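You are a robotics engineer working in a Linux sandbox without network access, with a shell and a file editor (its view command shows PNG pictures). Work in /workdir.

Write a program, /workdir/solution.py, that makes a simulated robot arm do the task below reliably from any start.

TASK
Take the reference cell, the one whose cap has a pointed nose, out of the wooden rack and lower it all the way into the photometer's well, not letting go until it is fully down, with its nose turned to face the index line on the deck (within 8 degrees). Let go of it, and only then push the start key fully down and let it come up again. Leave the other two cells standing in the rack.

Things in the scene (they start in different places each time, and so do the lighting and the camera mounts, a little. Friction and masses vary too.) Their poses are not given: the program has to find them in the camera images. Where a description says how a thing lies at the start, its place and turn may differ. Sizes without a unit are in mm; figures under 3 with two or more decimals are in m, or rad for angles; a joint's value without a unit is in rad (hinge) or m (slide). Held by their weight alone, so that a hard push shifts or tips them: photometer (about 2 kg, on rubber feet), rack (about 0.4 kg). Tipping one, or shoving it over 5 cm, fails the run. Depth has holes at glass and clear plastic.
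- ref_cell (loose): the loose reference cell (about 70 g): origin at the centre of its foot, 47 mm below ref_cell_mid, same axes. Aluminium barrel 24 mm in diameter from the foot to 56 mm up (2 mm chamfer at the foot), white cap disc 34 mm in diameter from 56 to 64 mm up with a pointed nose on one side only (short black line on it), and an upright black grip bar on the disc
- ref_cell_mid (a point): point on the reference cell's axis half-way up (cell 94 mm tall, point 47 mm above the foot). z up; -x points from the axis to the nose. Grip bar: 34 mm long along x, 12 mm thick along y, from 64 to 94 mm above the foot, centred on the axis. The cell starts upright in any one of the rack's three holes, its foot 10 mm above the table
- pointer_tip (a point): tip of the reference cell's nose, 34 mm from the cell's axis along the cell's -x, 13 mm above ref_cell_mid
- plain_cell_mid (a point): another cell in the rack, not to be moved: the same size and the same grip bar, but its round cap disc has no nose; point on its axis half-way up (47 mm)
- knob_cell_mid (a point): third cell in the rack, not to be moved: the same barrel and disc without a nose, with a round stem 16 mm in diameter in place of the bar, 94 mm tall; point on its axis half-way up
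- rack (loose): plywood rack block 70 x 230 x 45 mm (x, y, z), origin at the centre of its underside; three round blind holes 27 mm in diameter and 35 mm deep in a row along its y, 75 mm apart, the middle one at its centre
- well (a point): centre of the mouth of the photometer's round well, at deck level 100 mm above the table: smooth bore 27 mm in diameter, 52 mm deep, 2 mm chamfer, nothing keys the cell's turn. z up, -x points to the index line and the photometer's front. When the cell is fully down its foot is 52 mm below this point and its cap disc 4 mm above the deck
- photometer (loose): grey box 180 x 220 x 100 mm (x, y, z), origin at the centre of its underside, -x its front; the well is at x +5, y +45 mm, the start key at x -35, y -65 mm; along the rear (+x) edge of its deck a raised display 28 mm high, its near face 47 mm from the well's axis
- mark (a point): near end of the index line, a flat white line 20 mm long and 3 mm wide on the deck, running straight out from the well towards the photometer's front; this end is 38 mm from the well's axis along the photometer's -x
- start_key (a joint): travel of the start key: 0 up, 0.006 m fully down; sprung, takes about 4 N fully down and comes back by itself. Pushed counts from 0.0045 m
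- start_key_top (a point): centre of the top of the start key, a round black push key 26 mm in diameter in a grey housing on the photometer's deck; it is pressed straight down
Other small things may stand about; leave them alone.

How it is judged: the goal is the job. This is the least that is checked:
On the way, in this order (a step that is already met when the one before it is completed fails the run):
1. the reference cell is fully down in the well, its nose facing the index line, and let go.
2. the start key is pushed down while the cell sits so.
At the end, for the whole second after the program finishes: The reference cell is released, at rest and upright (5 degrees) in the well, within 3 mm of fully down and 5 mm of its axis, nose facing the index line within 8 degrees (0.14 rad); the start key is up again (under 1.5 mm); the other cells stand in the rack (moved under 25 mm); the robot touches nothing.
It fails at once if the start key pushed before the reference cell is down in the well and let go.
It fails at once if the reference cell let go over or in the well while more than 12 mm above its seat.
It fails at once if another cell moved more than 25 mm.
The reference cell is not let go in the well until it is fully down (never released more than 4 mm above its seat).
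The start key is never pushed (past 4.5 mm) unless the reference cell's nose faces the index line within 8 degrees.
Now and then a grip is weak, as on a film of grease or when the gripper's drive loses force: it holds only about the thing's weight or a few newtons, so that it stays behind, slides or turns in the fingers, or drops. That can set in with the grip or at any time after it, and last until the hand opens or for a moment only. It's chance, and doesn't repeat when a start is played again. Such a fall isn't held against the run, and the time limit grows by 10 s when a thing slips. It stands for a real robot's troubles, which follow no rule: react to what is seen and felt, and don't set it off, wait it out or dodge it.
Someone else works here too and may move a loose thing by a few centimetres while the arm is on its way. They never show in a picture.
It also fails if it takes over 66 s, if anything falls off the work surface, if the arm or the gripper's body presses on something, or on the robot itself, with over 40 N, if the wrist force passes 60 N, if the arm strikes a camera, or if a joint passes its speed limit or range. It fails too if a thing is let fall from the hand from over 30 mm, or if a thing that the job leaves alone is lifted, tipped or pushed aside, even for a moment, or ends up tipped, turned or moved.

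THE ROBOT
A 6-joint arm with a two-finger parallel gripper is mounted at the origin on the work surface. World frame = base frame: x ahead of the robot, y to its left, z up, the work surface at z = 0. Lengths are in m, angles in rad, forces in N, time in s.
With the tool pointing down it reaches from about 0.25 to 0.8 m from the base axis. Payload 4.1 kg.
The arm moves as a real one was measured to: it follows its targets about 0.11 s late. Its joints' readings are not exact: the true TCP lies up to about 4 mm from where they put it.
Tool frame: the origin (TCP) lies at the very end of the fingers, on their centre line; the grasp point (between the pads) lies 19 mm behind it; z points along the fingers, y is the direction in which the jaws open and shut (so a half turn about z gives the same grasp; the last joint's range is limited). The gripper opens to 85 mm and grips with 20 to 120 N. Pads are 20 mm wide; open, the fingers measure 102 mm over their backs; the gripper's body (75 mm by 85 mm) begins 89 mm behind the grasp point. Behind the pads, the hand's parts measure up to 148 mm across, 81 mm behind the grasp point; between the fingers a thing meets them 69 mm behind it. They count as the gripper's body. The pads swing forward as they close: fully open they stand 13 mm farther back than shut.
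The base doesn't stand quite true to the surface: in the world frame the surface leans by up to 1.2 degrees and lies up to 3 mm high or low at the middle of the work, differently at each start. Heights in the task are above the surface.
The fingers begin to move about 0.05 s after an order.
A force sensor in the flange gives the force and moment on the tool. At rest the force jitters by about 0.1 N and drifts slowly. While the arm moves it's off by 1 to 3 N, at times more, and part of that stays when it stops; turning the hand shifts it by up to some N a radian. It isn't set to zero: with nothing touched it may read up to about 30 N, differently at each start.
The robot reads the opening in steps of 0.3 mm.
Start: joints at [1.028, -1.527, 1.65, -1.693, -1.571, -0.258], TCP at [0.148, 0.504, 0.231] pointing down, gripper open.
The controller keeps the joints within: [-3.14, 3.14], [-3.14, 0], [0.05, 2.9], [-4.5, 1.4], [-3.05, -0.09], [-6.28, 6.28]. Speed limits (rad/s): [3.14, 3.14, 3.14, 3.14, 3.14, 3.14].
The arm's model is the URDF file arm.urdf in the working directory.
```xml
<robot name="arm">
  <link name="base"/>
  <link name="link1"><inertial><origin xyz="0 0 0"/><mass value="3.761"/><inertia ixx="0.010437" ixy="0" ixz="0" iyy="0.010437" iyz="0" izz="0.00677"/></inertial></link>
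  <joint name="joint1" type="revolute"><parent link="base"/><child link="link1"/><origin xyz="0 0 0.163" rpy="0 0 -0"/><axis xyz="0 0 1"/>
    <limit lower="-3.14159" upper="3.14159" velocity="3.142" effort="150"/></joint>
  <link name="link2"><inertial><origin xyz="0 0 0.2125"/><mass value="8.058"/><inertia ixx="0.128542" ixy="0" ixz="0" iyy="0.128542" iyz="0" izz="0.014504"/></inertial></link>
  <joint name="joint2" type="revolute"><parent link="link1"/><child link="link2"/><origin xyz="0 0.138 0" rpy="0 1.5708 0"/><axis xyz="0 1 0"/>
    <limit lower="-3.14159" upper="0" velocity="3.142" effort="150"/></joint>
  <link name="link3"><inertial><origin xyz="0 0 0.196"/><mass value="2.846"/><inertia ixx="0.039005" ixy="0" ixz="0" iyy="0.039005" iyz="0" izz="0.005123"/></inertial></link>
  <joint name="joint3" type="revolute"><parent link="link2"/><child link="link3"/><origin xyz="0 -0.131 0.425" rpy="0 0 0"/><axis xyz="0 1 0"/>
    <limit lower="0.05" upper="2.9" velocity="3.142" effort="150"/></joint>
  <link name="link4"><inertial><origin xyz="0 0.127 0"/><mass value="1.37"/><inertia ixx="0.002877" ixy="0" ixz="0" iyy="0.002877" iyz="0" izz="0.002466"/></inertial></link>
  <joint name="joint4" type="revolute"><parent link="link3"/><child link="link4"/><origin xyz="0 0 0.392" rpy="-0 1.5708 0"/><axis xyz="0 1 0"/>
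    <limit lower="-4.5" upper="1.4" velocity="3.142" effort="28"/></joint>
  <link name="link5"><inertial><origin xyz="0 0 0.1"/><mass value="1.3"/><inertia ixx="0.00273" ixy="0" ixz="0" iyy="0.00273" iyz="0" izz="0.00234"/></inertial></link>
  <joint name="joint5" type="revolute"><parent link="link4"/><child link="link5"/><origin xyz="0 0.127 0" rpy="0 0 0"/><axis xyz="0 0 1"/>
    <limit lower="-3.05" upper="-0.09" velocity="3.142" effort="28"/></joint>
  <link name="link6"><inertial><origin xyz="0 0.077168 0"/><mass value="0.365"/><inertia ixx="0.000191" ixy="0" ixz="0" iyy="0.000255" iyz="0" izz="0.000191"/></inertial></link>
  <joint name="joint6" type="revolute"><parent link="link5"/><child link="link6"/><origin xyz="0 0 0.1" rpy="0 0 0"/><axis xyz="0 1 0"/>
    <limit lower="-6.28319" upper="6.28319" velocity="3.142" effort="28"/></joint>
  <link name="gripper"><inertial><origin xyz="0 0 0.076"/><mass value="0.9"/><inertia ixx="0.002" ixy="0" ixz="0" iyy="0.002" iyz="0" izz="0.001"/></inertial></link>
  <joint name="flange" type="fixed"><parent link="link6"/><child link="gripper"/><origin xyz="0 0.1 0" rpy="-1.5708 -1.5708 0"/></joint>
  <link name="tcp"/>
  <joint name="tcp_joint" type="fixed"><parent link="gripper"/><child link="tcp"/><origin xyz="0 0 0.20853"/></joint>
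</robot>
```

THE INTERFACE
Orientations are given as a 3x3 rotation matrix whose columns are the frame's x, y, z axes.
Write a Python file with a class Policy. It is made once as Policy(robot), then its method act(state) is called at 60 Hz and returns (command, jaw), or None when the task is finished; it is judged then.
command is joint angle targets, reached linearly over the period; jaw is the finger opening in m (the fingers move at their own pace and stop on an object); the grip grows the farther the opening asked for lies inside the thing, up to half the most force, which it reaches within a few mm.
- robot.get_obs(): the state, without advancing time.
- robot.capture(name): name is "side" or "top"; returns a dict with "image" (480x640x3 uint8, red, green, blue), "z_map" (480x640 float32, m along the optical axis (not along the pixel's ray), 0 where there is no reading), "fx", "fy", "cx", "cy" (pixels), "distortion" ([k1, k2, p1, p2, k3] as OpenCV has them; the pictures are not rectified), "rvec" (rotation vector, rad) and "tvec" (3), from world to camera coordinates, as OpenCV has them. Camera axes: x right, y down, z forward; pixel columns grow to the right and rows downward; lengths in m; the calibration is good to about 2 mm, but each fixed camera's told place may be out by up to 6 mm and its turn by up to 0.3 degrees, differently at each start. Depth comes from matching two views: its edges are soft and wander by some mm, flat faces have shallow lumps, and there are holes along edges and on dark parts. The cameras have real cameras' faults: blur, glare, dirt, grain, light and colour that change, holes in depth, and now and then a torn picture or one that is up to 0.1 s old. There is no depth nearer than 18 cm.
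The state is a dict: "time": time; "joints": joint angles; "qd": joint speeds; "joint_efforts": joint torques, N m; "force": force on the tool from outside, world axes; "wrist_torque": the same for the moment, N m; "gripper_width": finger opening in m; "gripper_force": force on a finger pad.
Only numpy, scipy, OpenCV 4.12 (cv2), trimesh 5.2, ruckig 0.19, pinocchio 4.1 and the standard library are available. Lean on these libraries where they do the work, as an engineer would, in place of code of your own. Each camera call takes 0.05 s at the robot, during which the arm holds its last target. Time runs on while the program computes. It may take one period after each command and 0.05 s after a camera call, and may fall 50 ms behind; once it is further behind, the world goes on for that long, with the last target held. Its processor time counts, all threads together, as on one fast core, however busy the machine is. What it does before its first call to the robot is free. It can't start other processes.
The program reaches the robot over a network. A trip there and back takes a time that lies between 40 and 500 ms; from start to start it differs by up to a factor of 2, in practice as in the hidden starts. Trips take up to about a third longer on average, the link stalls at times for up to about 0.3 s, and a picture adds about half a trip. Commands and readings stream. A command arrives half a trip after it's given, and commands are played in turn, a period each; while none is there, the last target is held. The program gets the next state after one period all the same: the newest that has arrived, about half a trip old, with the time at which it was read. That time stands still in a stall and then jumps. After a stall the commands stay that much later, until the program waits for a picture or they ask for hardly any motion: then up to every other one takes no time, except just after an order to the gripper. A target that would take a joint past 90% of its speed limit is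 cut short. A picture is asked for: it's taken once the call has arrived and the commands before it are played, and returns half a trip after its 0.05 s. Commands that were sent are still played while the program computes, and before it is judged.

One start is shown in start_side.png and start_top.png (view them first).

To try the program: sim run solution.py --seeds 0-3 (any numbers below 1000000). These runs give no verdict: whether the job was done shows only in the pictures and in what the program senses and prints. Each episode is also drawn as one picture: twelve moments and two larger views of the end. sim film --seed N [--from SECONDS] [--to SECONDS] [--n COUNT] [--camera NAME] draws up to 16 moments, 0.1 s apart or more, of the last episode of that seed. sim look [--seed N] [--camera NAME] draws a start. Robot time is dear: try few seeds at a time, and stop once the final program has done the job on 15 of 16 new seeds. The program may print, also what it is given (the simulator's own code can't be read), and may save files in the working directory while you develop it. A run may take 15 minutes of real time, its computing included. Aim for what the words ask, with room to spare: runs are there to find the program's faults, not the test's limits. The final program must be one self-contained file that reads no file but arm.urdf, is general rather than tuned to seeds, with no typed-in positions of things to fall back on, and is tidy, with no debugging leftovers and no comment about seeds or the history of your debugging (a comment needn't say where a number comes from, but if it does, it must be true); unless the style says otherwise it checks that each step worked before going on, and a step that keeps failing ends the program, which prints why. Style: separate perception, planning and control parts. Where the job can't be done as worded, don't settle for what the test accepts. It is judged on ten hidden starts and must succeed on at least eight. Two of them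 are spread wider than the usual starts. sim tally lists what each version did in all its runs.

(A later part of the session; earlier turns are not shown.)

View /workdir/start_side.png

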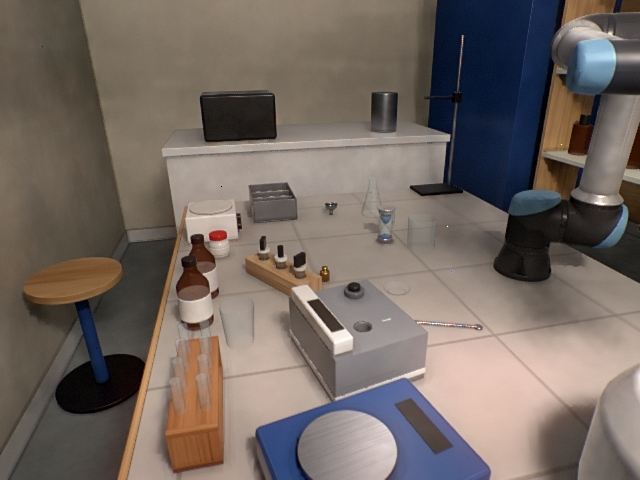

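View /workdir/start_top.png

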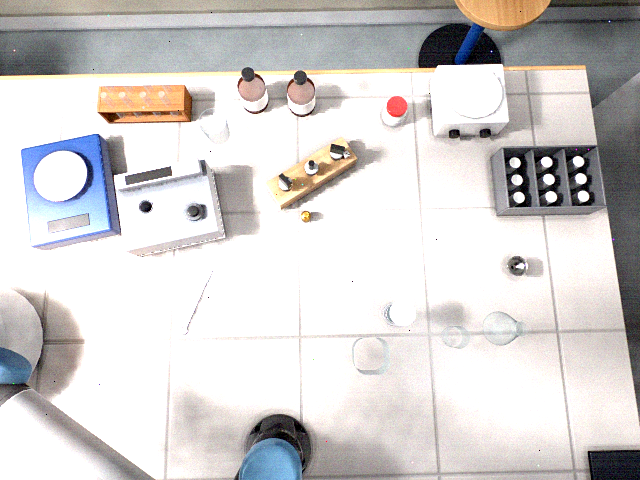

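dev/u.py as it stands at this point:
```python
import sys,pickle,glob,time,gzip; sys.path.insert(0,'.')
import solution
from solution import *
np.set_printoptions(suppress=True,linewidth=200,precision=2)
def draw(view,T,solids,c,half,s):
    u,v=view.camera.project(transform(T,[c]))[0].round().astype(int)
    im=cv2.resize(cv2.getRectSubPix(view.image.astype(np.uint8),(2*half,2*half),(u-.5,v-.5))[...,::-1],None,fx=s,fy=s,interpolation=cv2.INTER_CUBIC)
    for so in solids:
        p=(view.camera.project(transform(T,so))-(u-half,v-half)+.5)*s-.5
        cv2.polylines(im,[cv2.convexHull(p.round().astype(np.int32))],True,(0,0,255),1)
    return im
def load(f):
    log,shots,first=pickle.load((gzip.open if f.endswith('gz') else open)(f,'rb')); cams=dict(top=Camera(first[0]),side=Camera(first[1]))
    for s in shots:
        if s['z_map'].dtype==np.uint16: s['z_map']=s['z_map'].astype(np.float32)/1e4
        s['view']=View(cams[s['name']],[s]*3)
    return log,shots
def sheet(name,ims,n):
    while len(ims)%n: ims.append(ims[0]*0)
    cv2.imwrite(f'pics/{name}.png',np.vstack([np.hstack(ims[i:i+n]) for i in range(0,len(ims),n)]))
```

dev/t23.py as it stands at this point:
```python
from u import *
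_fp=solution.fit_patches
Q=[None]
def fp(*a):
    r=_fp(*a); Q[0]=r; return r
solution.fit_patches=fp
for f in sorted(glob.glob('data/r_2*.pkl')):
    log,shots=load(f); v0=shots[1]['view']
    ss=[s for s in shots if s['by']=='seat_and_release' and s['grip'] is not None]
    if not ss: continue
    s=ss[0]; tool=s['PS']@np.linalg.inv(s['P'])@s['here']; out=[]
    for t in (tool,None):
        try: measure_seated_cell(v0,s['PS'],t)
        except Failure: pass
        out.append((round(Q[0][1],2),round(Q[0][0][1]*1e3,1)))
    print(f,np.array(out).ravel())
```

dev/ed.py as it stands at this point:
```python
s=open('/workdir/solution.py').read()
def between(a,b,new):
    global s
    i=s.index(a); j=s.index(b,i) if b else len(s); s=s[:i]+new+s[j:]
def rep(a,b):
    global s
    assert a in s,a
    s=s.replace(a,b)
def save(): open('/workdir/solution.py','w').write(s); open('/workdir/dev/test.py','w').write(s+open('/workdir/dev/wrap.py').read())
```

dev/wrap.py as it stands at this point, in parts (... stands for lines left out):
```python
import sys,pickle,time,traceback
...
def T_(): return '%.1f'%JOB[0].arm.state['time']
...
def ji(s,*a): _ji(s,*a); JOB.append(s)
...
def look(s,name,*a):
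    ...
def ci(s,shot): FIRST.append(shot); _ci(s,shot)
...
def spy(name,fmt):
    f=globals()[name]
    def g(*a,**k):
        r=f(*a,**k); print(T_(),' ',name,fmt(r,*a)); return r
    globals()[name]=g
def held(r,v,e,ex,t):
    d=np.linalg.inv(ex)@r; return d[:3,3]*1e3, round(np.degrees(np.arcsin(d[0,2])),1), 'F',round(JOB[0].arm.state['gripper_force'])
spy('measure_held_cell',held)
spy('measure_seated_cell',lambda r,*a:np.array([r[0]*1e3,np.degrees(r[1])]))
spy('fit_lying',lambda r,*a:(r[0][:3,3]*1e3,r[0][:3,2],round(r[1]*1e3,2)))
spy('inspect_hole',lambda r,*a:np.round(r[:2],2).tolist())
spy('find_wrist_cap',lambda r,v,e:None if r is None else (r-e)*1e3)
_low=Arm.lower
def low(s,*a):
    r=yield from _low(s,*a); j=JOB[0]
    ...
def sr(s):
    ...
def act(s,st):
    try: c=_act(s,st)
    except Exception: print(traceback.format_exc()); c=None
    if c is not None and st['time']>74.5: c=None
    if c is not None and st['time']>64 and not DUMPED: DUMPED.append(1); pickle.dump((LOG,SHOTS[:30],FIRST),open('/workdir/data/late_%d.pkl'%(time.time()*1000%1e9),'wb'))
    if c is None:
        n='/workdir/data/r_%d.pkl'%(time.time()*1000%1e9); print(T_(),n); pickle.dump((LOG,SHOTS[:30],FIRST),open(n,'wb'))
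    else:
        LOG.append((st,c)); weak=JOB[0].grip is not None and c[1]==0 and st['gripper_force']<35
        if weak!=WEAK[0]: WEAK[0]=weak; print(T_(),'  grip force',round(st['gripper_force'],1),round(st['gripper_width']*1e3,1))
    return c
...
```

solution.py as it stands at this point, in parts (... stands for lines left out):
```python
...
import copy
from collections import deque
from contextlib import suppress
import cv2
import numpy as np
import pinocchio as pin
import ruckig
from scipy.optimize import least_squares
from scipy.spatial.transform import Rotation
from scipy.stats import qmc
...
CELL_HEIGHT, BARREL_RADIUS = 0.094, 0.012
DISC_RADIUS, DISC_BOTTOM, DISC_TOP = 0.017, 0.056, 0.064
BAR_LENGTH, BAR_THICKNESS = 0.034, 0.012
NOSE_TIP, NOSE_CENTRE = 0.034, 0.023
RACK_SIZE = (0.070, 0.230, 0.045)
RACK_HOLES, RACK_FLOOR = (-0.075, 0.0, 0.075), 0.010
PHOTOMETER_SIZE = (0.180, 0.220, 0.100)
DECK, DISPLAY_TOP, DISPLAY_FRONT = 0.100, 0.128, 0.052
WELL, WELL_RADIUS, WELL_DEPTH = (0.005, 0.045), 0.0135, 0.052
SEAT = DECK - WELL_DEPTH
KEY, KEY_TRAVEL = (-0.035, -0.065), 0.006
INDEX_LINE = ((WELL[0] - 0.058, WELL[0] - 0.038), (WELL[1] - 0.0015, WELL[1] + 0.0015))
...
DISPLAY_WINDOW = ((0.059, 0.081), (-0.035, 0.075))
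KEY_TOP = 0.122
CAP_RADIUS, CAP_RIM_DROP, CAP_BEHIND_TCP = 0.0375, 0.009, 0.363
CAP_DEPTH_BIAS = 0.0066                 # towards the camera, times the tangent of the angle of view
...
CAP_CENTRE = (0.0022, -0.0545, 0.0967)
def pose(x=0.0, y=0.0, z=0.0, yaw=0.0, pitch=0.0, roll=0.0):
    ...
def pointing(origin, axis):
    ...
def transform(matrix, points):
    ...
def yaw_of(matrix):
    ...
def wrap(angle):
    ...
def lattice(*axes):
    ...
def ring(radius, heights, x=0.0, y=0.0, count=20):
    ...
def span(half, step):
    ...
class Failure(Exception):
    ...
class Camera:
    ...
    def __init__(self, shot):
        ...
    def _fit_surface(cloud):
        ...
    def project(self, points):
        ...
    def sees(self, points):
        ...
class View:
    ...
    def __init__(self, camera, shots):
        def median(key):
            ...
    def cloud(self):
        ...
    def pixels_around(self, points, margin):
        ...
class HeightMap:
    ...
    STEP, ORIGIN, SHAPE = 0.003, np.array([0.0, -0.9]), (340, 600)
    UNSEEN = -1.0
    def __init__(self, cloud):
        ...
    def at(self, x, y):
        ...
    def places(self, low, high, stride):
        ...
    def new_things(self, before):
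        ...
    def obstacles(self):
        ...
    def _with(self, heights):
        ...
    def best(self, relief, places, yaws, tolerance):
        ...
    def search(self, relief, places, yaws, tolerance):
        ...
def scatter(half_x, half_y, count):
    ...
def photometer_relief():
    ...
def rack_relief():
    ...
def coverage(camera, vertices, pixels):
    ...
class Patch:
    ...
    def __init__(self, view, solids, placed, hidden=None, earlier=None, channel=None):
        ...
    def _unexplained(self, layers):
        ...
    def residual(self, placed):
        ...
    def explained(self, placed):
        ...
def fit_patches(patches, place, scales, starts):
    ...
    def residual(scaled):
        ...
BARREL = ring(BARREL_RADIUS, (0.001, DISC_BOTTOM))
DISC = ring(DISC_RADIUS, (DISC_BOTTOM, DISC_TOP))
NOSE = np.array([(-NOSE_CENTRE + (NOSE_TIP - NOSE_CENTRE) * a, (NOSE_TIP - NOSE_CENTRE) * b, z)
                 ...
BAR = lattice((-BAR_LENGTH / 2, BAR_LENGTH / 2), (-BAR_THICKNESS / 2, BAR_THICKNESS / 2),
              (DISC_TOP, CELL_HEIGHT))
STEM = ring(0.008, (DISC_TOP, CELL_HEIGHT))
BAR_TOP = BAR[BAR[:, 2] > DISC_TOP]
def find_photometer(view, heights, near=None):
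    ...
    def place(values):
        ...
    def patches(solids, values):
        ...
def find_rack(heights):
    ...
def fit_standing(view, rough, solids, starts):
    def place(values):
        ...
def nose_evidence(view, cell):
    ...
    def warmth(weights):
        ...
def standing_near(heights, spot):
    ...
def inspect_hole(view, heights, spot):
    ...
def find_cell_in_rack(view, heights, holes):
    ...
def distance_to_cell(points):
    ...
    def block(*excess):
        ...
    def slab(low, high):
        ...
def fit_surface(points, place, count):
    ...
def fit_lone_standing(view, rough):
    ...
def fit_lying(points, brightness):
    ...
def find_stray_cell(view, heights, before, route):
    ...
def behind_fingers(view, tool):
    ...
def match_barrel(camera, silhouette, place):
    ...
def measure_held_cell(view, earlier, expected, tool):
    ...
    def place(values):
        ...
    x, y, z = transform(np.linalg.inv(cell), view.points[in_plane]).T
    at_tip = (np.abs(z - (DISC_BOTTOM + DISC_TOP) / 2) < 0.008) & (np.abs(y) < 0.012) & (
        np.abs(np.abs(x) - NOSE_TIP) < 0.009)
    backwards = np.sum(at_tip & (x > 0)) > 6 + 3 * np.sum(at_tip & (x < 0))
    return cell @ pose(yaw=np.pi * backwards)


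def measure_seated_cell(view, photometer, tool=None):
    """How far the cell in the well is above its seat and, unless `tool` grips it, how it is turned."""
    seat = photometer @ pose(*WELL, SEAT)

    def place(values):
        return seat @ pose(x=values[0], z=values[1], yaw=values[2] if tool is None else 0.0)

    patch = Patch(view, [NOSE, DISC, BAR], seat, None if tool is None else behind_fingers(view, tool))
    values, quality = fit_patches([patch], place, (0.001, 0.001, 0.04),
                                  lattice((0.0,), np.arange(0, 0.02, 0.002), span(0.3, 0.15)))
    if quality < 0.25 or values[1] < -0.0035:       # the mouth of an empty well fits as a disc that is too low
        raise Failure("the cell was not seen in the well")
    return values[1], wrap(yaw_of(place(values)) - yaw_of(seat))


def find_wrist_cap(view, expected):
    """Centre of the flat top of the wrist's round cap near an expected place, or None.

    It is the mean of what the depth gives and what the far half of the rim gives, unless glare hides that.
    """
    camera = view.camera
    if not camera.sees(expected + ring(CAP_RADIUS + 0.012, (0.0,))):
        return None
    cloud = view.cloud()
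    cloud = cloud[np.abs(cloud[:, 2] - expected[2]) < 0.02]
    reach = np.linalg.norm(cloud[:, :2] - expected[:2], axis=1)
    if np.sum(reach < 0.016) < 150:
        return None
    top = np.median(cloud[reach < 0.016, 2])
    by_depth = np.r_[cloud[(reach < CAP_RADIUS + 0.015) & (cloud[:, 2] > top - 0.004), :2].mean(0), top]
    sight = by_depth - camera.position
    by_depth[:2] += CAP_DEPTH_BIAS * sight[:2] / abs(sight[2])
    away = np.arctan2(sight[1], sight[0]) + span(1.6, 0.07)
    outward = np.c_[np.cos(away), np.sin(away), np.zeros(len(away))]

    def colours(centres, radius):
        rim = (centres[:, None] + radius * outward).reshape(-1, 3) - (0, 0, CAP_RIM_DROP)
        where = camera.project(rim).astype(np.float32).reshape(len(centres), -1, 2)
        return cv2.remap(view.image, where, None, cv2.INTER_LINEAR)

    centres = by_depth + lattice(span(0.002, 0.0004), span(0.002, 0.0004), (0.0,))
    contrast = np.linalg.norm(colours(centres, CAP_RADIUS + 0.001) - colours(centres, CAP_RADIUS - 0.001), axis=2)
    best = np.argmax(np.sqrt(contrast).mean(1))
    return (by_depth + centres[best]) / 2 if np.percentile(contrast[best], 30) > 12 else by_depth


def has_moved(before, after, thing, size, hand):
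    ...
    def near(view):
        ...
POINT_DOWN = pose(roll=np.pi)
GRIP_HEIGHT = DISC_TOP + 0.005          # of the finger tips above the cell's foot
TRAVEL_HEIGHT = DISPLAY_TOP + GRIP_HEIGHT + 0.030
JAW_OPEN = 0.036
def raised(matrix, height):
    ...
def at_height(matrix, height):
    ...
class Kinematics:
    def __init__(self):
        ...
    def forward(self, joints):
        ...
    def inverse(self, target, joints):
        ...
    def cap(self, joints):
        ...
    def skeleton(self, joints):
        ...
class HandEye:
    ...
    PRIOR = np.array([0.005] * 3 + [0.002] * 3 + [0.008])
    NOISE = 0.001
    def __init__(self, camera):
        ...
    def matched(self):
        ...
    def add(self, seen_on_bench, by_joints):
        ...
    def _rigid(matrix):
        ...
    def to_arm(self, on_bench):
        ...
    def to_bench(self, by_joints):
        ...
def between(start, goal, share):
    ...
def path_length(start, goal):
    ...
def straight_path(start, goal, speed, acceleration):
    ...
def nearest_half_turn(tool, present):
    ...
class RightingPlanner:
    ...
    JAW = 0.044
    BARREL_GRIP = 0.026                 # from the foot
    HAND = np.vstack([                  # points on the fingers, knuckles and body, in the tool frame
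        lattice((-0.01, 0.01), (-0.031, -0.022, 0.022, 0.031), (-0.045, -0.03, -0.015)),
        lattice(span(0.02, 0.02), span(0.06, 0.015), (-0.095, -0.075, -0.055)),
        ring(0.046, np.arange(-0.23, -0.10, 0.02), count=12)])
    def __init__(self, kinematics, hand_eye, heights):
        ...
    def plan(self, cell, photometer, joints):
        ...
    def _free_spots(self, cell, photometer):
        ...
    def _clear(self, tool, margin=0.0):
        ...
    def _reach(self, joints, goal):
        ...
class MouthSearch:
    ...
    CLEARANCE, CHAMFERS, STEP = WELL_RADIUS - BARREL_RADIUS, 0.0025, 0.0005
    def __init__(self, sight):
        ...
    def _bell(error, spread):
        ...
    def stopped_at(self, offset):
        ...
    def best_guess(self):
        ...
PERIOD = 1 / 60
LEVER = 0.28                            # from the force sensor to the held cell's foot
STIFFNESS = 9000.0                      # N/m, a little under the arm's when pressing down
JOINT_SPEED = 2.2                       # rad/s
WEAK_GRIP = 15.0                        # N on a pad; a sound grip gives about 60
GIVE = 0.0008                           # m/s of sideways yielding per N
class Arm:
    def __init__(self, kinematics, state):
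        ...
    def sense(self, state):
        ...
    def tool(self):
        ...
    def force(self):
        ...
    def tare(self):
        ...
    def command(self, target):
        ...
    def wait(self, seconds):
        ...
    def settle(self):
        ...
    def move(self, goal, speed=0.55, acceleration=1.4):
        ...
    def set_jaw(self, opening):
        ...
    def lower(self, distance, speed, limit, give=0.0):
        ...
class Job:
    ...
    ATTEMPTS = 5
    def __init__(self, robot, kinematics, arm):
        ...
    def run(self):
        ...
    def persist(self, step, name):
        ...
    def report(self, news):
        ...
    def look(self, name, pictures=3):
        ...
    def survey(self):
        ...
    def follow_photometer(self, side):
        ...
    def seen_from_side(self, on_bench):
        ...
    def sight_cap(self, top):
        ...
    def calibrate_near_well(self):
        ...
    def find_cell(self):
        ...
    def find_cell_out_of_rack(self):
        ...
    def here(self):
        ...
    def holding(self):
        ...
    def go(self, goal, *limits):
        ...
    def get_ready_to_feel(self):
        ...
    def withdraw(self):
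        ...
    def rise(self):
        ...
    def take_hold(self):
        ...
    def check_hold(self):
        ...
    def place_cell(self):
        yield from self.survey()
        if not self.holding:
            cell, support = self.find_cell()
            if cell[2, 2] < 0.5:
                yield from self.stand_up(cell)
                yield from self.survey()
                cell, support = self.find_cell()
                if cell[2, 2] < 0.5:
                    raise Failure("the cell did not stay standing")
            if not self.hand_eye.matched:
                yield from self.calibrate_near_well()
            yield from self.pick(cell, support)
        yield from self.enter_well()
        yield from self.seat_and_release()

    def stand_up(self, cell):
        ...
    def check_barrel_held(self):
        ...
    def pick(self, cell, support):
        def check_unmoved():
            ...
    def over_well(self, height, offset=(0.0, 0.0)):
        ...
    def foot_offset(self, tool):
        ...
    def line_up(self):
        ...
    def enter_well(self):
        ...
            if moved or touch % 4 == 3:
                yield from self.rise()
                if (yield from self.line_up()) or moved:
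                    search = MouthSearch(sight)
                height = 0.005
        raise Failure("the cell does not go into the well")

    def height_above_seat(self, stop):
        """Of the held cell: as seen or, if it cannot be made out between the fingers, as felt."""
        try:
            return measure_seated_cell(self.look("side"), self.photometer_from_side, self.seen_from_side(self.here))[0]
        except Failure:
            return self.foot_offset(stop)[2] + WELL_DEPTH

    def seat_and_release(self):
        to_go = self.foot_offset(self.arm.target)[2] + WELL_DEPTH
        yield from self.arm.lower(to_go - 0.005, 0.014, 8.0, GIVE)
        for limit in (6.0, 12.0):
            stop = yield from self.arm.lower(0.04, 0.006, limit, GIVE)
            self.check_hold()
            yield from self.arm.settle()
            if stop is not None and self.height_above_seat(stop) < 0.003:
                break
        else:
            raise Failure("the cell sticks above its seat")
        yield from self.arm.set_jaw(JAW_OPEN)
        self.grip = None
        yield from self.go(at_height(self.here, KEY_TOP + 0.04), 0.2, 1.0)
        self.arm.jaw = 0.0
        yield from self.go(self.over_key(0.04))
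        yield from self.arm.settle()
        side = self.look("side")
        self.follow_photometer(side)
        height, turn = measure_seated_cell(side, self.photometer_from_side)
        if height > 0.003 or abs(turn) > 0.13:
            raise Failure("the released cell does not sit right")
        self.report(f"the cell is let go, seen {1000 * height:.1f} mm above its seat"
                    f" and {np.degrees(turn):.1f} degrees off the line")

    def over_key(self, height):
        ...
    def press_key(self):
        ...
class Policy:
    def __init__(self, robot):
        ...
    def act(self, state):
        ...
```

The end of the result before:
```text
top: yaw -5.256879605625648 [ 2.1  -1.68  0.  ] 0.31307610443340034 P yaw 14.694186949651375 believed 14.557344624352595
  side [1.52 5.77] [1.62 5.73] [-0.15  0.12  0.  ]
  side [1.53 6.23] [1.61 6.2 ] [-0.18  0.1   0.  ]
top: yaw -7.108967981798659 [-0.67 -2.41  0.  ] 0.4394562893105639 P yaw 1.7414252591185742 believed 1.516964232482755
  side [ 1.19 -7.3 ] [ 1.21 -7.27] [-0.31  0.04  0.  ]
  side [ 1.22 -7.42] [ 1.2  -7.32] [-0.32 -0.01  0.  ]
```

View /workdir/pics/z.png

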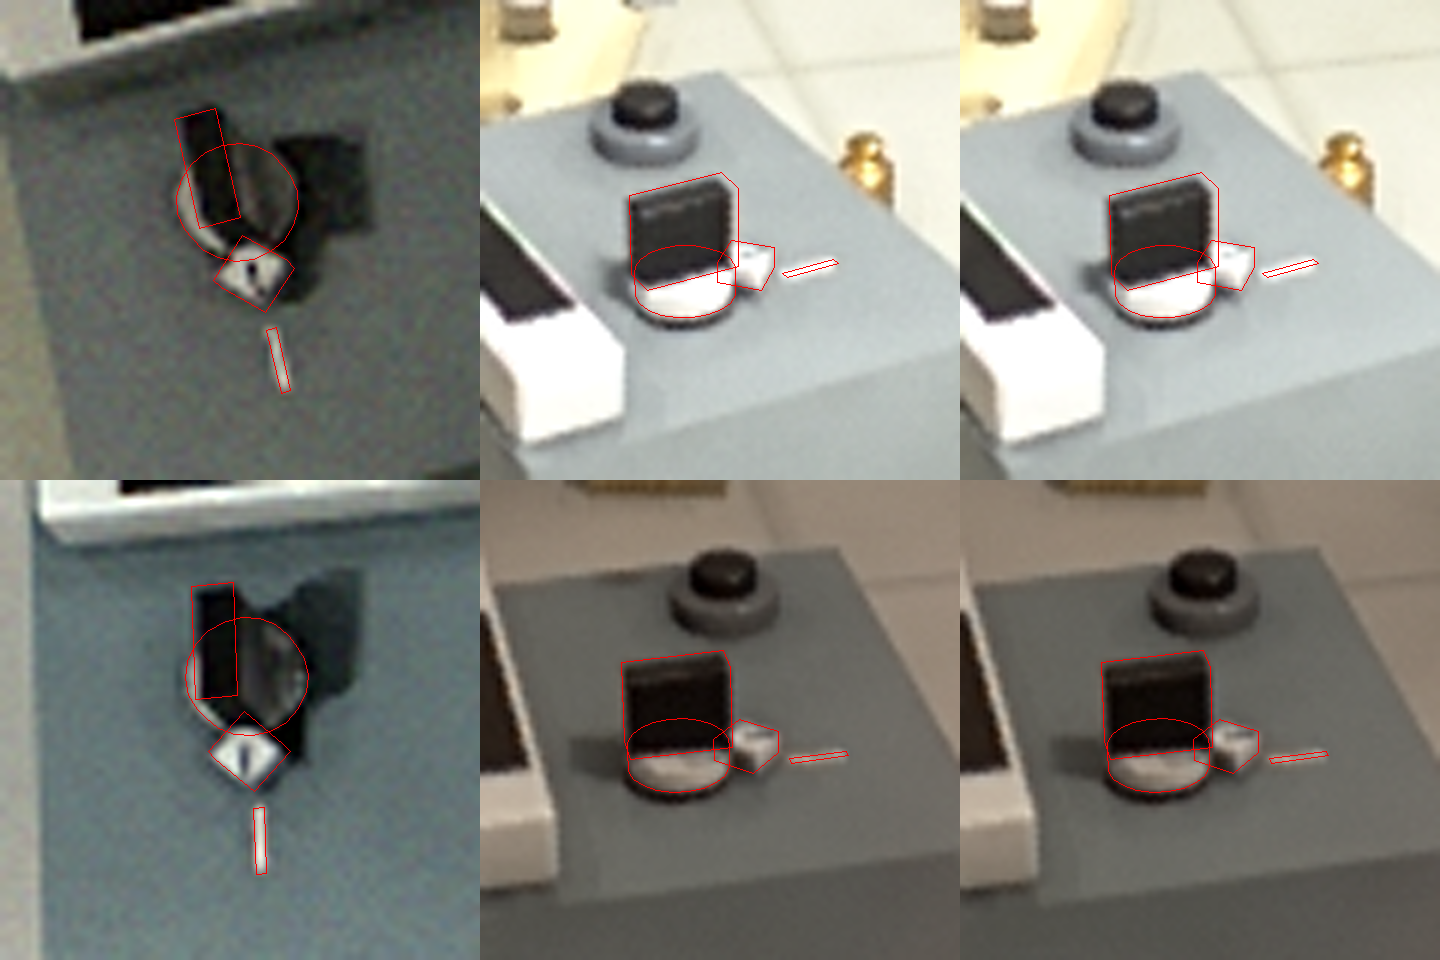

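```bash
cd /workdir && cat > dev/t32.py <<'E'
from u import *
D=[]
for f in sorted(glob.glob('data/r_2*.pkl')):
    for s in load(f)[1]:
        if s['by']=='seat_and_release' and s['grip'] is None: D.append((s['view'],find_photometer(s['view'],HeightMap(s['view'].cloud()),s['PS']),s['PS']))
top=lambda S:S[S[:,2]>S[:,2].mean()]
GAP=ring(DISC_RADIUS,(WELL_DEPTH,DISC_BOTTOM))
V={'now':[NOSE,DISC,BAR],'bt':[NOSE,DISC,BAR,BAR_TOP],'nt':[NOSE,top(NOSE),DISC,BAR],'nt bt':[NOSE,top(NOSE),DISC,BAR,BAR_TOP],
'all':[NOSE,DISC,top(NOSE),top(DISC),BAR,BAR_TOP],'gap':[GAP,NOSE,DISC,BAR],'gapall':[GAP,NOSE,DISC,top(NOSE),top(DISC),BAR,BAR_TOP],'db':[GAP,DISC,top(DISC),BAR,BAR_TOP],'db2':[DISC,BAR]}
for n,so in V.items():
  for off in (0,.2):
    R=[];t=time.process_time()
    for v,_,P in D:
        seat=P@pose(*WELL,SEAT)@pose(yaw=off); place=lambda a:seat@pose(x=a[0],z=a[1],yaw=a[2])
        a,q=fit_patches([Patch(v,so,seat)],place,(.001,.001,.04),lattice((0.,),np.arange(0,.02,.002),span(.3,.15))); R.append((a[1]*1e3,np.degrees(a[2]+off),q))
    R=np.array(R); print(n,off,'h',R[:,0].min().round(1),R[:,0].max().round(1),'q',R[:,2].min().round(2),'rms',np.sqrt((R[:,1]**2).mean()).round(1),R[:,1].round(0),round((time.process_time()-t)/len(D),2))
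E
python dev/t32.py
```

```text
now 0 h -0.9 1.5 q 0.68 rms 3.0 [-0. -2.  1. -2. -3. -3. -1. -3. -1.  4. -3.  4. -2. -1. -1.  0. -0.  6. -7.] 0.12
now 0.2 h -0.7 1.9 q 0.68 rms 2.9 [-0. -2.  1. -2. -3. -3. -1. -3. -1.  4. -3.  4. -2. -1. -1.  0. -0.  5. -7.] 0.1
bt 0 h -0.6 1.7 q 0.7 rms 3.4 [-2. -2.  1. -2. -4. -2. -1. -3.  0.  4. -3.  4. -3. -1. -3.  0. -1.  7. -8.] 0.11
bt 0.2 h -0.5 2.0 q 0.7 rms 3.4 [-2. -2.  1. -2. -4. -2. -1. -4.  0.  4. -3.  4. -3. -2. -4.  0. -1.  6. -8.] 0.11
nt 0 h -0.8 1.5 q 0.69 rms 5.1 [ 1. -5.  1. -3. -7. -4. -2. -8. -1.  2. -5.  2. -9. -6. -8. -2. -1.  6. -9.] 0.12
nt 0.2 h -0.7 1.8 q 0.7 rms 5.0 [ 1. -5.  1. -3. -7. -4. -1. -7. -1.  3. -5.  3. -8. -6. -8. -2. -1.  5. -9.] 0.13
nt bt 0 h -0.6 1.7 q 0.72 rms 6.1 [ -0.  -5.   1.  -3.  -9.  -4.  -1. -10.   1.   3.  -5.   3. -11.  -9. -10.  -2.  -1.   7.  -9.] 0.15
nt bt 0.2 h -0.6 2.0 q 0.72 rms 5.7 [ -0.  -5.   1.  -3.  -8.  -4.  -1.  -8.   0.   3.  -5.   3. -11.  -7. -10.  -2.  -1.   7.  -9.] 0.16
all 0 h -0.8 1.6 q 0.72 rms 5.5 [-0. -5.  1. -3. -8. -4. -2. -8.  0.  2. -5.  2. -9. -6. -9. -2. -1.  6. -9.] 0.17
all 0.2 h -0.7 1.9 q 0.72 rms 5.4 [-0. -5.  1. -3. -8. -4. -2. -8.  0.  3. -5.  2. -9. -6. -9. -2. -1.  6. -9.] 0.16
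gap 0 h -1.2 0.5 q 0.74 rms 2.7 [ 1. -1.  1. -0. -1. -1. -1. -1.  1.  4. -3.  4.  0.  1. -4.  1.  1.  6. -7.] 0.1
gap 0.2 h -1.1 0.7 q 0.74 rms 2.7 [ 0. -1.  1. -0. -1. -1. -1. -1.  1.  4. -3.  4.  0.  1. -3.  1.  1.  6. -7.] 0.14
gapall 0 h -1.2 0.3 q 0.79 rms 5.2 [  1.  -4.   1.  -3.  -7.  -2.  -1. -10.   1.  -1.  -5.  -0.  -9.  -5.  -9.  -1.  -1.   6.  -9.] 0.28
gapall 0.2 h -1.1 0.6 q 0.78 rms 5.2 [ 1. -4.  1. -3. -7. -3. -1. -9.  1. -0. -5. -0. -9. -5. -9. -2. -2.  7. -9.] 0.23
db 0 h -1.3 0.2 q 0.75 rms 4.9 [ -2.  -1.   1.  -3.  -7.  -3.   0.  -6.  -1.   3.  -5.   2.  -7.  -2. -11.  -0.   0.   7.  -9.] 0.13
db 0.2 h -1.2 0.5 q 0.74 rms 5.0 [ -2.  -1.   1.  -3.  -7.  -3.   0.  -6.  -0.   4.  -5.   4.  -7.  -2. -12.  -0.  -1.   7.  -9.] 0.11
db2 0 h -0.9 1.5 q 0.66 rms 4.6 [-0.  0.  1. -2. -6. -4. -0. -6. -1.  3. -4.  3. -7. -5. -8.  1.  1.  7. -9.] 0.06
db2 0.2 h -0.7 1.9 q 0.65 rms 4.3 [-1. -1.  1. -2. -6. -4.  1. -6. -1.  3. -4.  3. -6. -5. -6.  1.  1.  7. -9.] 0.05
```

```bash
cd /workdir && cat > dev/t33.py <<'E'
from u import *
ims=[]
for f,a in (('data/r_222411219.pkl',6),('data/r_222411852.pkl',-7.3)):
    log,shots=load(f)
    v=shots[-2]['view']; P=find_photometer(v,HeightMap(v.cloud())); seat=P@pose(*WELL,SEAT)
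    v.image=255*(v.image/255)**.6
    top=lambda S:S[S[:,2]>S[:,2].mean()]
    MARK=lattice((-.017,-.032),(-.0001,.0001),(DISC_TOP,))
    for yaw in (0,a): ims.append(draw(v,seat@pose(yaw=np.radians(yaw)),[top(NOSE),BAR_TOP,MARK],(-.005,0,.074),18,12))
    s=shots[-1]; v=s['view']; v.image=255*(v.image/255)**.6; seat=s['PS']@pose(*WELL,SEAT)
    for yaw in (0,a): ims.append(draw(v,seat@pose(yaw=np.radians(yaw)),[top(NOSE),BAR_TOP,BAR],(-.005,0,.074),24,9))
sheet('z',ims,4)
E
python dev/t33.py
```

View /workdir/pics/z.png

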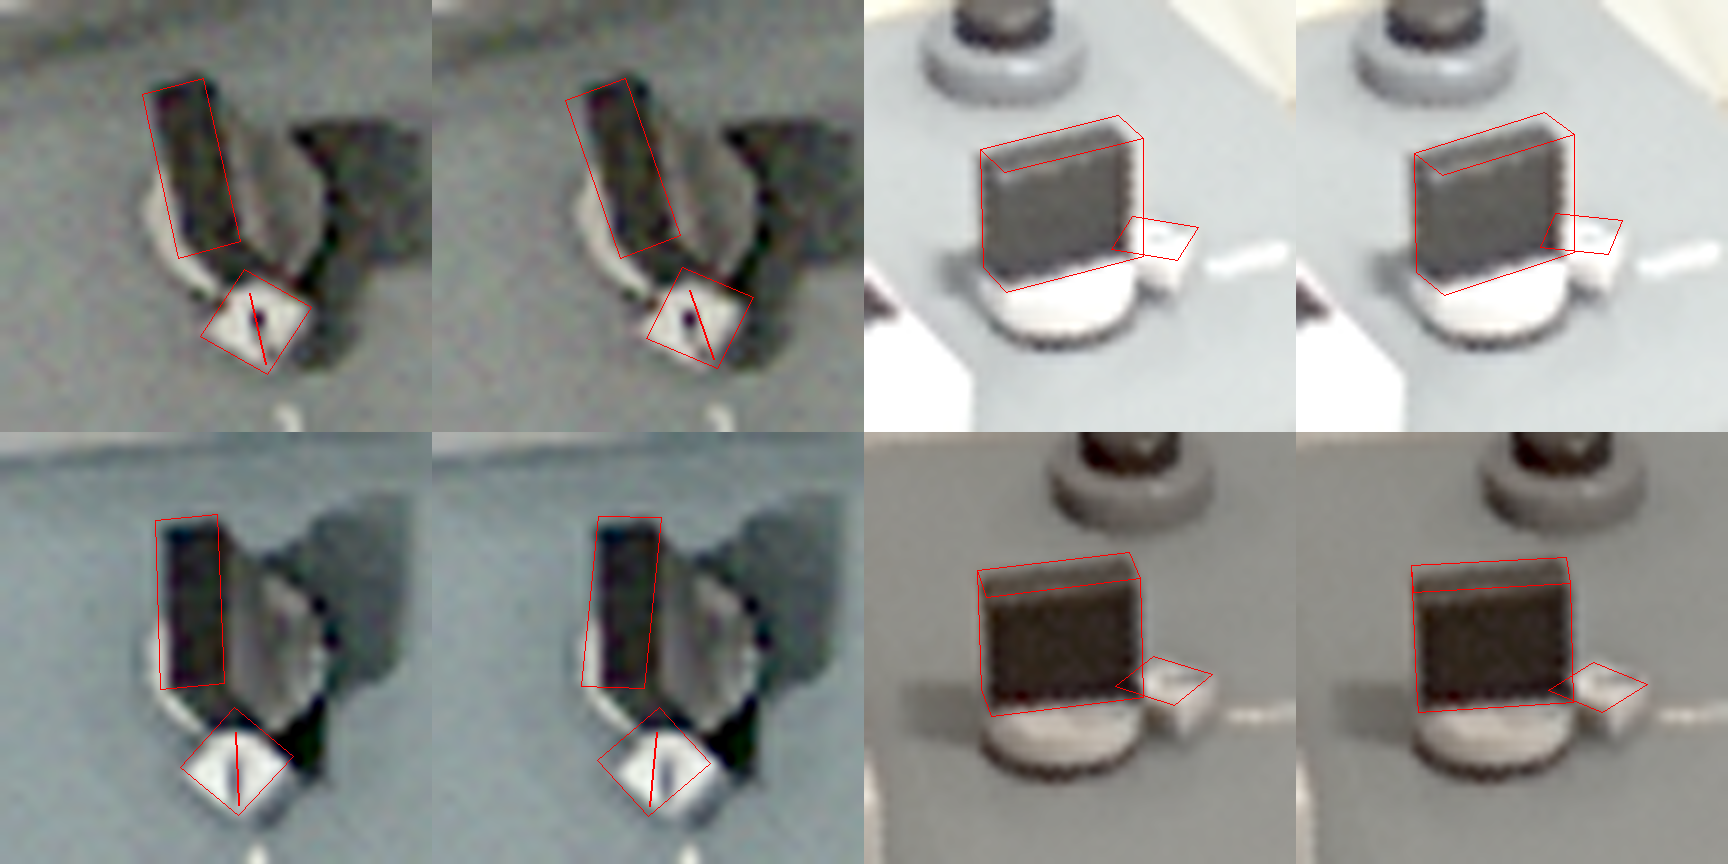

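```bash
cd /workdir && cat > dev/t34.py <<'E'
from u import *
D=[]
for f in sorted(glob.glob('data/r_2*.pkl')):
    for s in load(f)[1]:
        if s['by']=='seat_and_release' and s['grip'] is None: D.append((s['view'],s['PS']))
top=lambda S:S[S[:,2]>S[:,2].mean()]
GAP=ring(DISC_RADIUS,(WELL_DEPTH,DISC_BOTTOM))
V={'now':[NOSE,DISC,BAR],'bt':[NOSE,DISC,BAR,BAR_TOP],'gap':[GAP,NOSE,DISC,BAR],'gapbt':[GAP,NOSE,DISC,BAR,BAR_TOP]}
for n,so in V.items():
  for mode in ('x','xz'):
    R=[];t=time.process_time()
    for v,P in D:
        seat=P@pose(*WELL,SEAT)
        place=lambda a:seat@pose(x=a[0],z=a[1]+DISC_TOP,yaw=a[2])@np.diag([1+a[3],1,1+(a[4] if mode=='xz' else 0),1])@pose(z=-DISC_TOP)
        k=len(mode)
        a,q=fit_patches([Patch(v,so,seat)],place,(.001,.001,.04)+(.03,)*k,lattice((0.,),np.arange(0,.02,.002),span(.3,.15),*[(0.,)]*k)); R.append((a[1]*1e3,np.degrees(a[2]),q,a[3]))
    R=np.array(R); print(n,mode,'h',R[:,0].min().round(1),R[:,0].max().round(1),'q',R[:,2].min().round(2),'rms',np.sqrt((R[:,1]**2).mean()).round(1),R[:,1].round(0),R[:,3].min().round(2),R[:,3].max().round(2),round((time.process_time()-t)/len(D),2))
E
python dev/t34.py
```

```text
now x h -0.9 1.5 q 0.7 rms 1.7 [ 2. -3.  1.  0. -2. -1. -2. -2. -0.  1. -0.  1. -1. -1. -1. -0. -3.  1. -4.] -0.07 -0.02 0.09
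now xz h -0.6 1.4 q 0.71 rms 1.9 [-2. -4.  0. -0. -2. -2. -2. -3. -0.  0. -1. -0. -1. -2. -2. -0. -2.  1. -4.] -0.07 -0.02 0.1
bt x h -0.6 1.5 q 0.72 rms 1.8 [-2. -3.  1.  0. -2. -1. -2. -2.  0.  1. -0.  1. -1. -1. -1. -0. -3.  2. -4.] -0.08 -0.03 0.13
bt xz h -0.8 1.9 q 0.74 rms 1.9 [-2. -4.  0. -0. -2. -2. -2. -3. -0.  1. -1.  1. -2. -1. -2. -0. -2.  1. -4.] -0.08 -0.03 0.16
gap x h -1.3 0.6 q 0.75 rms 1.8 [ 2. -1.  1.  1. -1. -1. -2. -1.  0.  2. -0.  2.  0. -0. -2.  1. -0.  3. -5.] -0.05 -0.01 0.12
gap xz h -1.2 0.6 q 0.75 rms 1.7 [ 1. -2.  1.  0. -1. -1. -1. -2.  0.  2. -1.  2.  0.  0. -2.  1. -0.  3. -4.] -0.05 -0.01 0.14
gapbt x h -1.2 0.4 q 0.76 rms 2.5 [-1. -1.  1.  2. -1.  2. -1. -1.  1.  5.  0.  6.  1.  0. -2.  0. -0.  4. -4.] -0.06 -0.01 0.19
gapbt xz h -1.3 0.5 q 0.76 rms 2.2 [ 1. -1.  1.  1. -1. -0. -0. -2.  1.  4. -1.  5. -1. -2. -3.  1. -0.  3. -3.] -0.05 -0.01 0.24
```

```bash
cd /workdir && python - <<'E'
exec(open('dev/ed.py').read())
between('def measure_seated_cell(','def find_wrist_cap','''def measure_seated_cell(view, photometer, tool=None):
    """How far the cell in the well is above its seat and, unless `tool` grips it, how it is turned.

    Blur shortens the dark bar, which would pass for a turn, so the length is fitted as well.
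    """
    seat = photometer @ pose(*WELL, SEAT)

    def place(values):
        x, height, turn, stretch = values if tool is None else (*values[:2], 0.0, 0.0)
        return seat @ pose(x=x, z=height, yaw=turn) @ np.diag((1 + stretch, 1, 1, 1))

    patch = Patch(view, [NOSE, DISC, BAR], seat, None if tool is None else behind_fingers(view, tool))
    (_, height, turn, _), quality = fit_patches([patch], place, (0.001, 0.001, 0.04, 0.03),
                                                lattice((0.0,), np.arange(0, 0.02, 0.002), span(0.3, 0.15), (0.0,)))
    if quality < 0.25 or height < -0.0035:          # the mouth of an empty well fits as a disc that is too low
        raise Failure("the cell was not seen in the well")
    return height, turn if tool is None else None


''')
w=open('dev/wrap.py').read().replace("np.degrees(r[1])]))","np.degrees(r[1] or 0)]))")
open('dev/wrap.py','w').write(w)
save()
E
awk 'length>120' solution.py
cat > dev/t35.py <<'E'
from u import *
A=[];B=[];E=[]
for f in sorted(glob.glob('data/r_2*.pkl')):
    sh=load(f)[1]
    for s in sh:
        if s['by'] in('seat_and_release','height_above_seat'):
            tool=s['PS']@np.linalg.inv(s['P'])@s['here'] if s['grip'] is not None else None
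            r=measure_seated_cell(s['view'],s['PS'],tool)
            if tool is None:
                B.append(np.array(r)*(1e3,57.3))
                about=pose(*WELL)@pose(yaw=.25)@np.linalg.inv(pose(*WELL)); E.append(measure_seated_cell(s['view'],s['PS']@about)[1]*57.3)
            else: A.append(r[0]*1e3)
print(np.array(A).round(1)); print(np.array(B).T.round(1)); print(np.array(E).round(0))
E
python dev/t35.py
```

```text
[-0.2  0.3 -0.2 -0.   1.2  1.3 -0.6 -0.4 -0.1  0.3 -0.7  0.7 -0.2  0.6  0.4  0.1  0.5  0.3 -0.6  1.1 -0.4  0.4  1.1  1.1]
[[-0.9  0.9 -0.5  0.3  1.2 -0.3 -0.3  0.1 -0.6  1.3  0.1  1.5  0.3  0.7  0.3 -0.6  1.1  1.4  1.1]
 [ 1.7 -3.3  0.8  0.3 -1.7 -1.3 -2.2 -2.1 -0.   1.  -0.1  0.5 -0.9 -1.4 -0.7 -0.1 -2.7  1.3 -3.8]]
[-15. -18. -14. -16. -16. -16. -17. -16. -17. -13. -14. -14. -15. -16. -15. -15. -17. -13. -18.]
```

```bash
cd /workdir && sim run solution.py --seeds 400-403
```

```text
seed 400: ran (32.97 s, 1.82 s of it while the program computed)
  peaks (forces smoothed over 0.04 s; joint_speed as a share of its limit): {'wrist_N': 18.81, 'joint_speed': 0.35}
  printed:
    24.6 s: the cell is let go, seen 0.1 mm above its seat and 0.6 degrees off the line
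    30.7 s: the key went down 6.1 mm and is up again
seed 401: ran (35.92 s, 2.29 s of it while the program computed)
  peaks (forces smoothed over 0.04 s; joint_speed as a share of its limit): {'wrist_N': 14.42, 'joint_speed': 0.64}; upsets: ['photometer was moved 19 mm at 15.3 s']
  printed:
    16.8 s: the photometer has been moved
    28.2 s: the cell is let go, seen 0.5 mm above its seat and -0.9 degrees off the line
    33.8 s: the key went down 6.0 mm and is up again
seed 402: ran (34.78 s, 1.76 s of it while the program computed)
  peaks (forces smoothed over 0.04 s; joint_speed as a share of its limit): {'wrist_N': 22.1, 'joint_speed': 0.43}; upsets: ['photometer was moved 20 mm at 3.0 s']
  printed:
    14.9 s: the photometer has been moved
    26.3 s: the cell is let go, seen -0.2 mm above its seat and -1.3 degrees off the line
    32.6 s: the key went down 6.1 mm and is up again
seed 403: stopped at 66.00 s: out of time (66.0 s, 3.94 s of it while the program computed)
  peaks (forces smoothed over 0.04 s; joint_speed as a share of its limit): {'wrist_N': 17.64, 'joint_speed': 0.34}; upsets: ['photometer was moved 28 mm at 3.5 s']
  printed:
    14.6 s: the photometer has been moved
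    15.8 s: the cell has shifted in the fingers
    43.7 s: placing the cell: the cell does not go into the well
    49.1 s: the cell has shifted in the fingers
    59.9 s: the cell is let go, seen 0.8 mm above its seat and -0.6 degrees off the line
    65.2 s: the key went down 5.8 mm and is up again
seed 400 drawn, picture: /workdir/pics/film_71_400.png
seed 401 drawn, picture: /workdir/pics/film_71_401.png
seed 402 drawn, picture: /workdir/pics/film_71_402.png
seed 403 drawn, picture: /workdir/pics/film_71_403.png
4 run
```

```bash
cd /workdir && sed "s/st\['time'\]>74.5/st['time']>32/" dev/test.py > dev/test2.py && sim run dev/test2.py --seeds 403
```

View /workdir/pics/film_71_403.png

```text
seed 403: ran (33.36 s, 1.88 s of it while the program computed)
  peaks (forces smoothed over 0.04 s; joint_speed as a share of its limit): {'wrist_N': 15.34, 'joint_speed': 0.34}; upsets: ['photometer was moved 28 mm at 2.7 s']
  printed:
    0.0   inspect_hole [0.39, 0.73]
    0.0   inspect_hole [-0.33, 0.3]
    0.0   inspect_hole [0.39, 0.06]
    3.1   find_wrist_cap [ 5.8  0.3 -0.8]
    6.0   find_wrist_cap [-2.4 -2.5  1.1]
    13.8 s: the photometer has been moved
    15.1   measure_held_cell (array([11.5, -0. , -0.6]), np.float64(-8.0), 'F', 62)
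    15.1 s: the cell has shifted in the fingers
    16.5   measure_held_cell (array([ 2.9, -0. , -0.4]), np.float64(-1.9), 'F', 62)
    19.2   stop [ 0.3  0.  -0.9] [-1.8 -0.5  7.3]
    20.9   stop [-1.8 -3.5 -0.5] [-1.7 -0.3  7.6]
    22.3   stop [ 1.2  3.  -0.8] [-1.8 -0.6  8.1]
    23.7   stop [-3.3  1.5 -0.5] [-1.6 -0.2  7.3]
    25.2   measure_held_cell (array([ 1.8, -0. , -0.4]), np.float64(-2.4), 'F', 62)
    27.8   stop [ 3.8 -2.5 -1.5] [-1.7 -0.2  7.1]
    29.6   stop [ 5.7  1.5 -1.8] [-1.5 -0.4  7.3]
    30.9   stop [ 1.7 -6.5 -0.7] [-1.6 -0.2  7.1]
    32.0 /workdir/data/r_222885572.pkl
seed 403 drawn, picture: /workdir/pics/film_72_403.png
1 run
```

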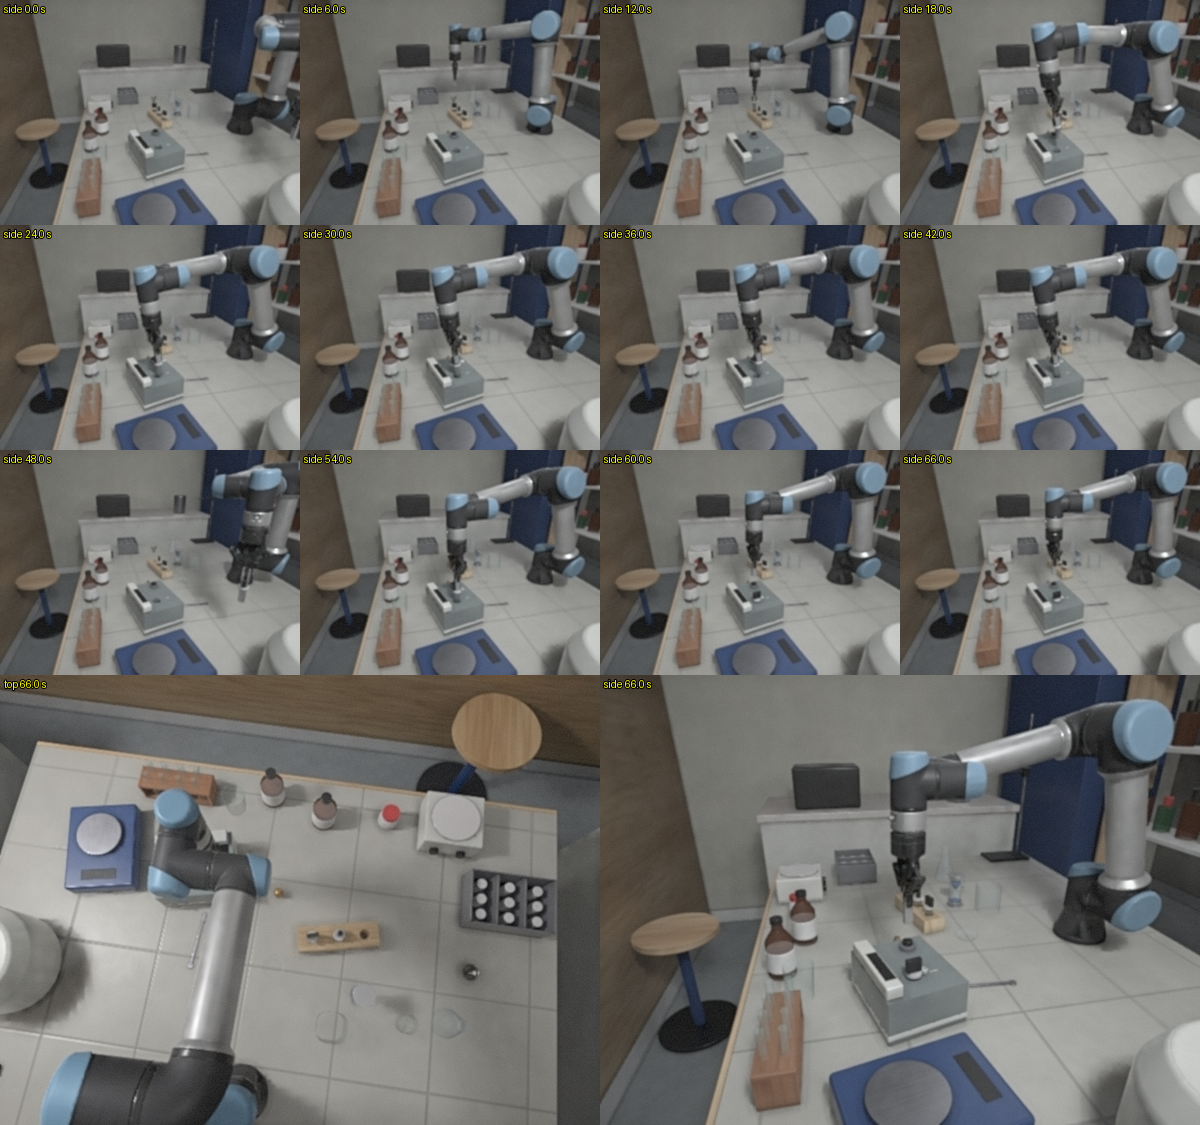

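```bash
cd /workdir && cat > dev/t36.py <<'E'
from u import *
ims=[]
_mb=solution.match_barrel; S=[]
def mb(*a): r=_mb(*a); print('  start',r[0]*(1e3,1e3,57.3),r[1]); S.append(a[1]); return r
solution.match_barrel=mb
sh=load(sys.argv[1])[1]; sv=sh[1]['view']
for s in [s for s in sh if s['by']=='line_up'][1:3]:
    v=s['view']; tool=s['PS']@np.linalg.inv(s['P'])@s['here']; ex=tool@np.linalg.inv(s['grip'])
    c=measure_held_cell(v,sv,ex,tool); d=np.linalg.inv(ex)@c; print(d[:3,3]*1e3,np.degrees(np.arcsin(d[0,2])))
    so=[BARREL,NOSE,DISC,BAR]
    ims+=[draw(v,ex,[],(0,0,.04),36,6),draw(v,c,so,(0,0,.04),36,6),draw(sv,ex,so,(0,0,.04),36,6)]
    v2=copy.copy(v); v2.image=np.dstack([S[-1]*255]*3); ims.append(draw(v2,c,so,(0,0,.04),36,6))
sheet('z',ims,4)
E
python dev/t36.py data/r_222885572.pkl
```

View /workdir/pics/z.png

```text
  start [ 6.   -3.    3.44] 0.94483507
[11.47 -0.   -0.56] -8.048716755346812
  start [-3.   -0.    3.44] 0.94330907
[ 2.88 -0.   -0.36] -1.8545560507117216
```

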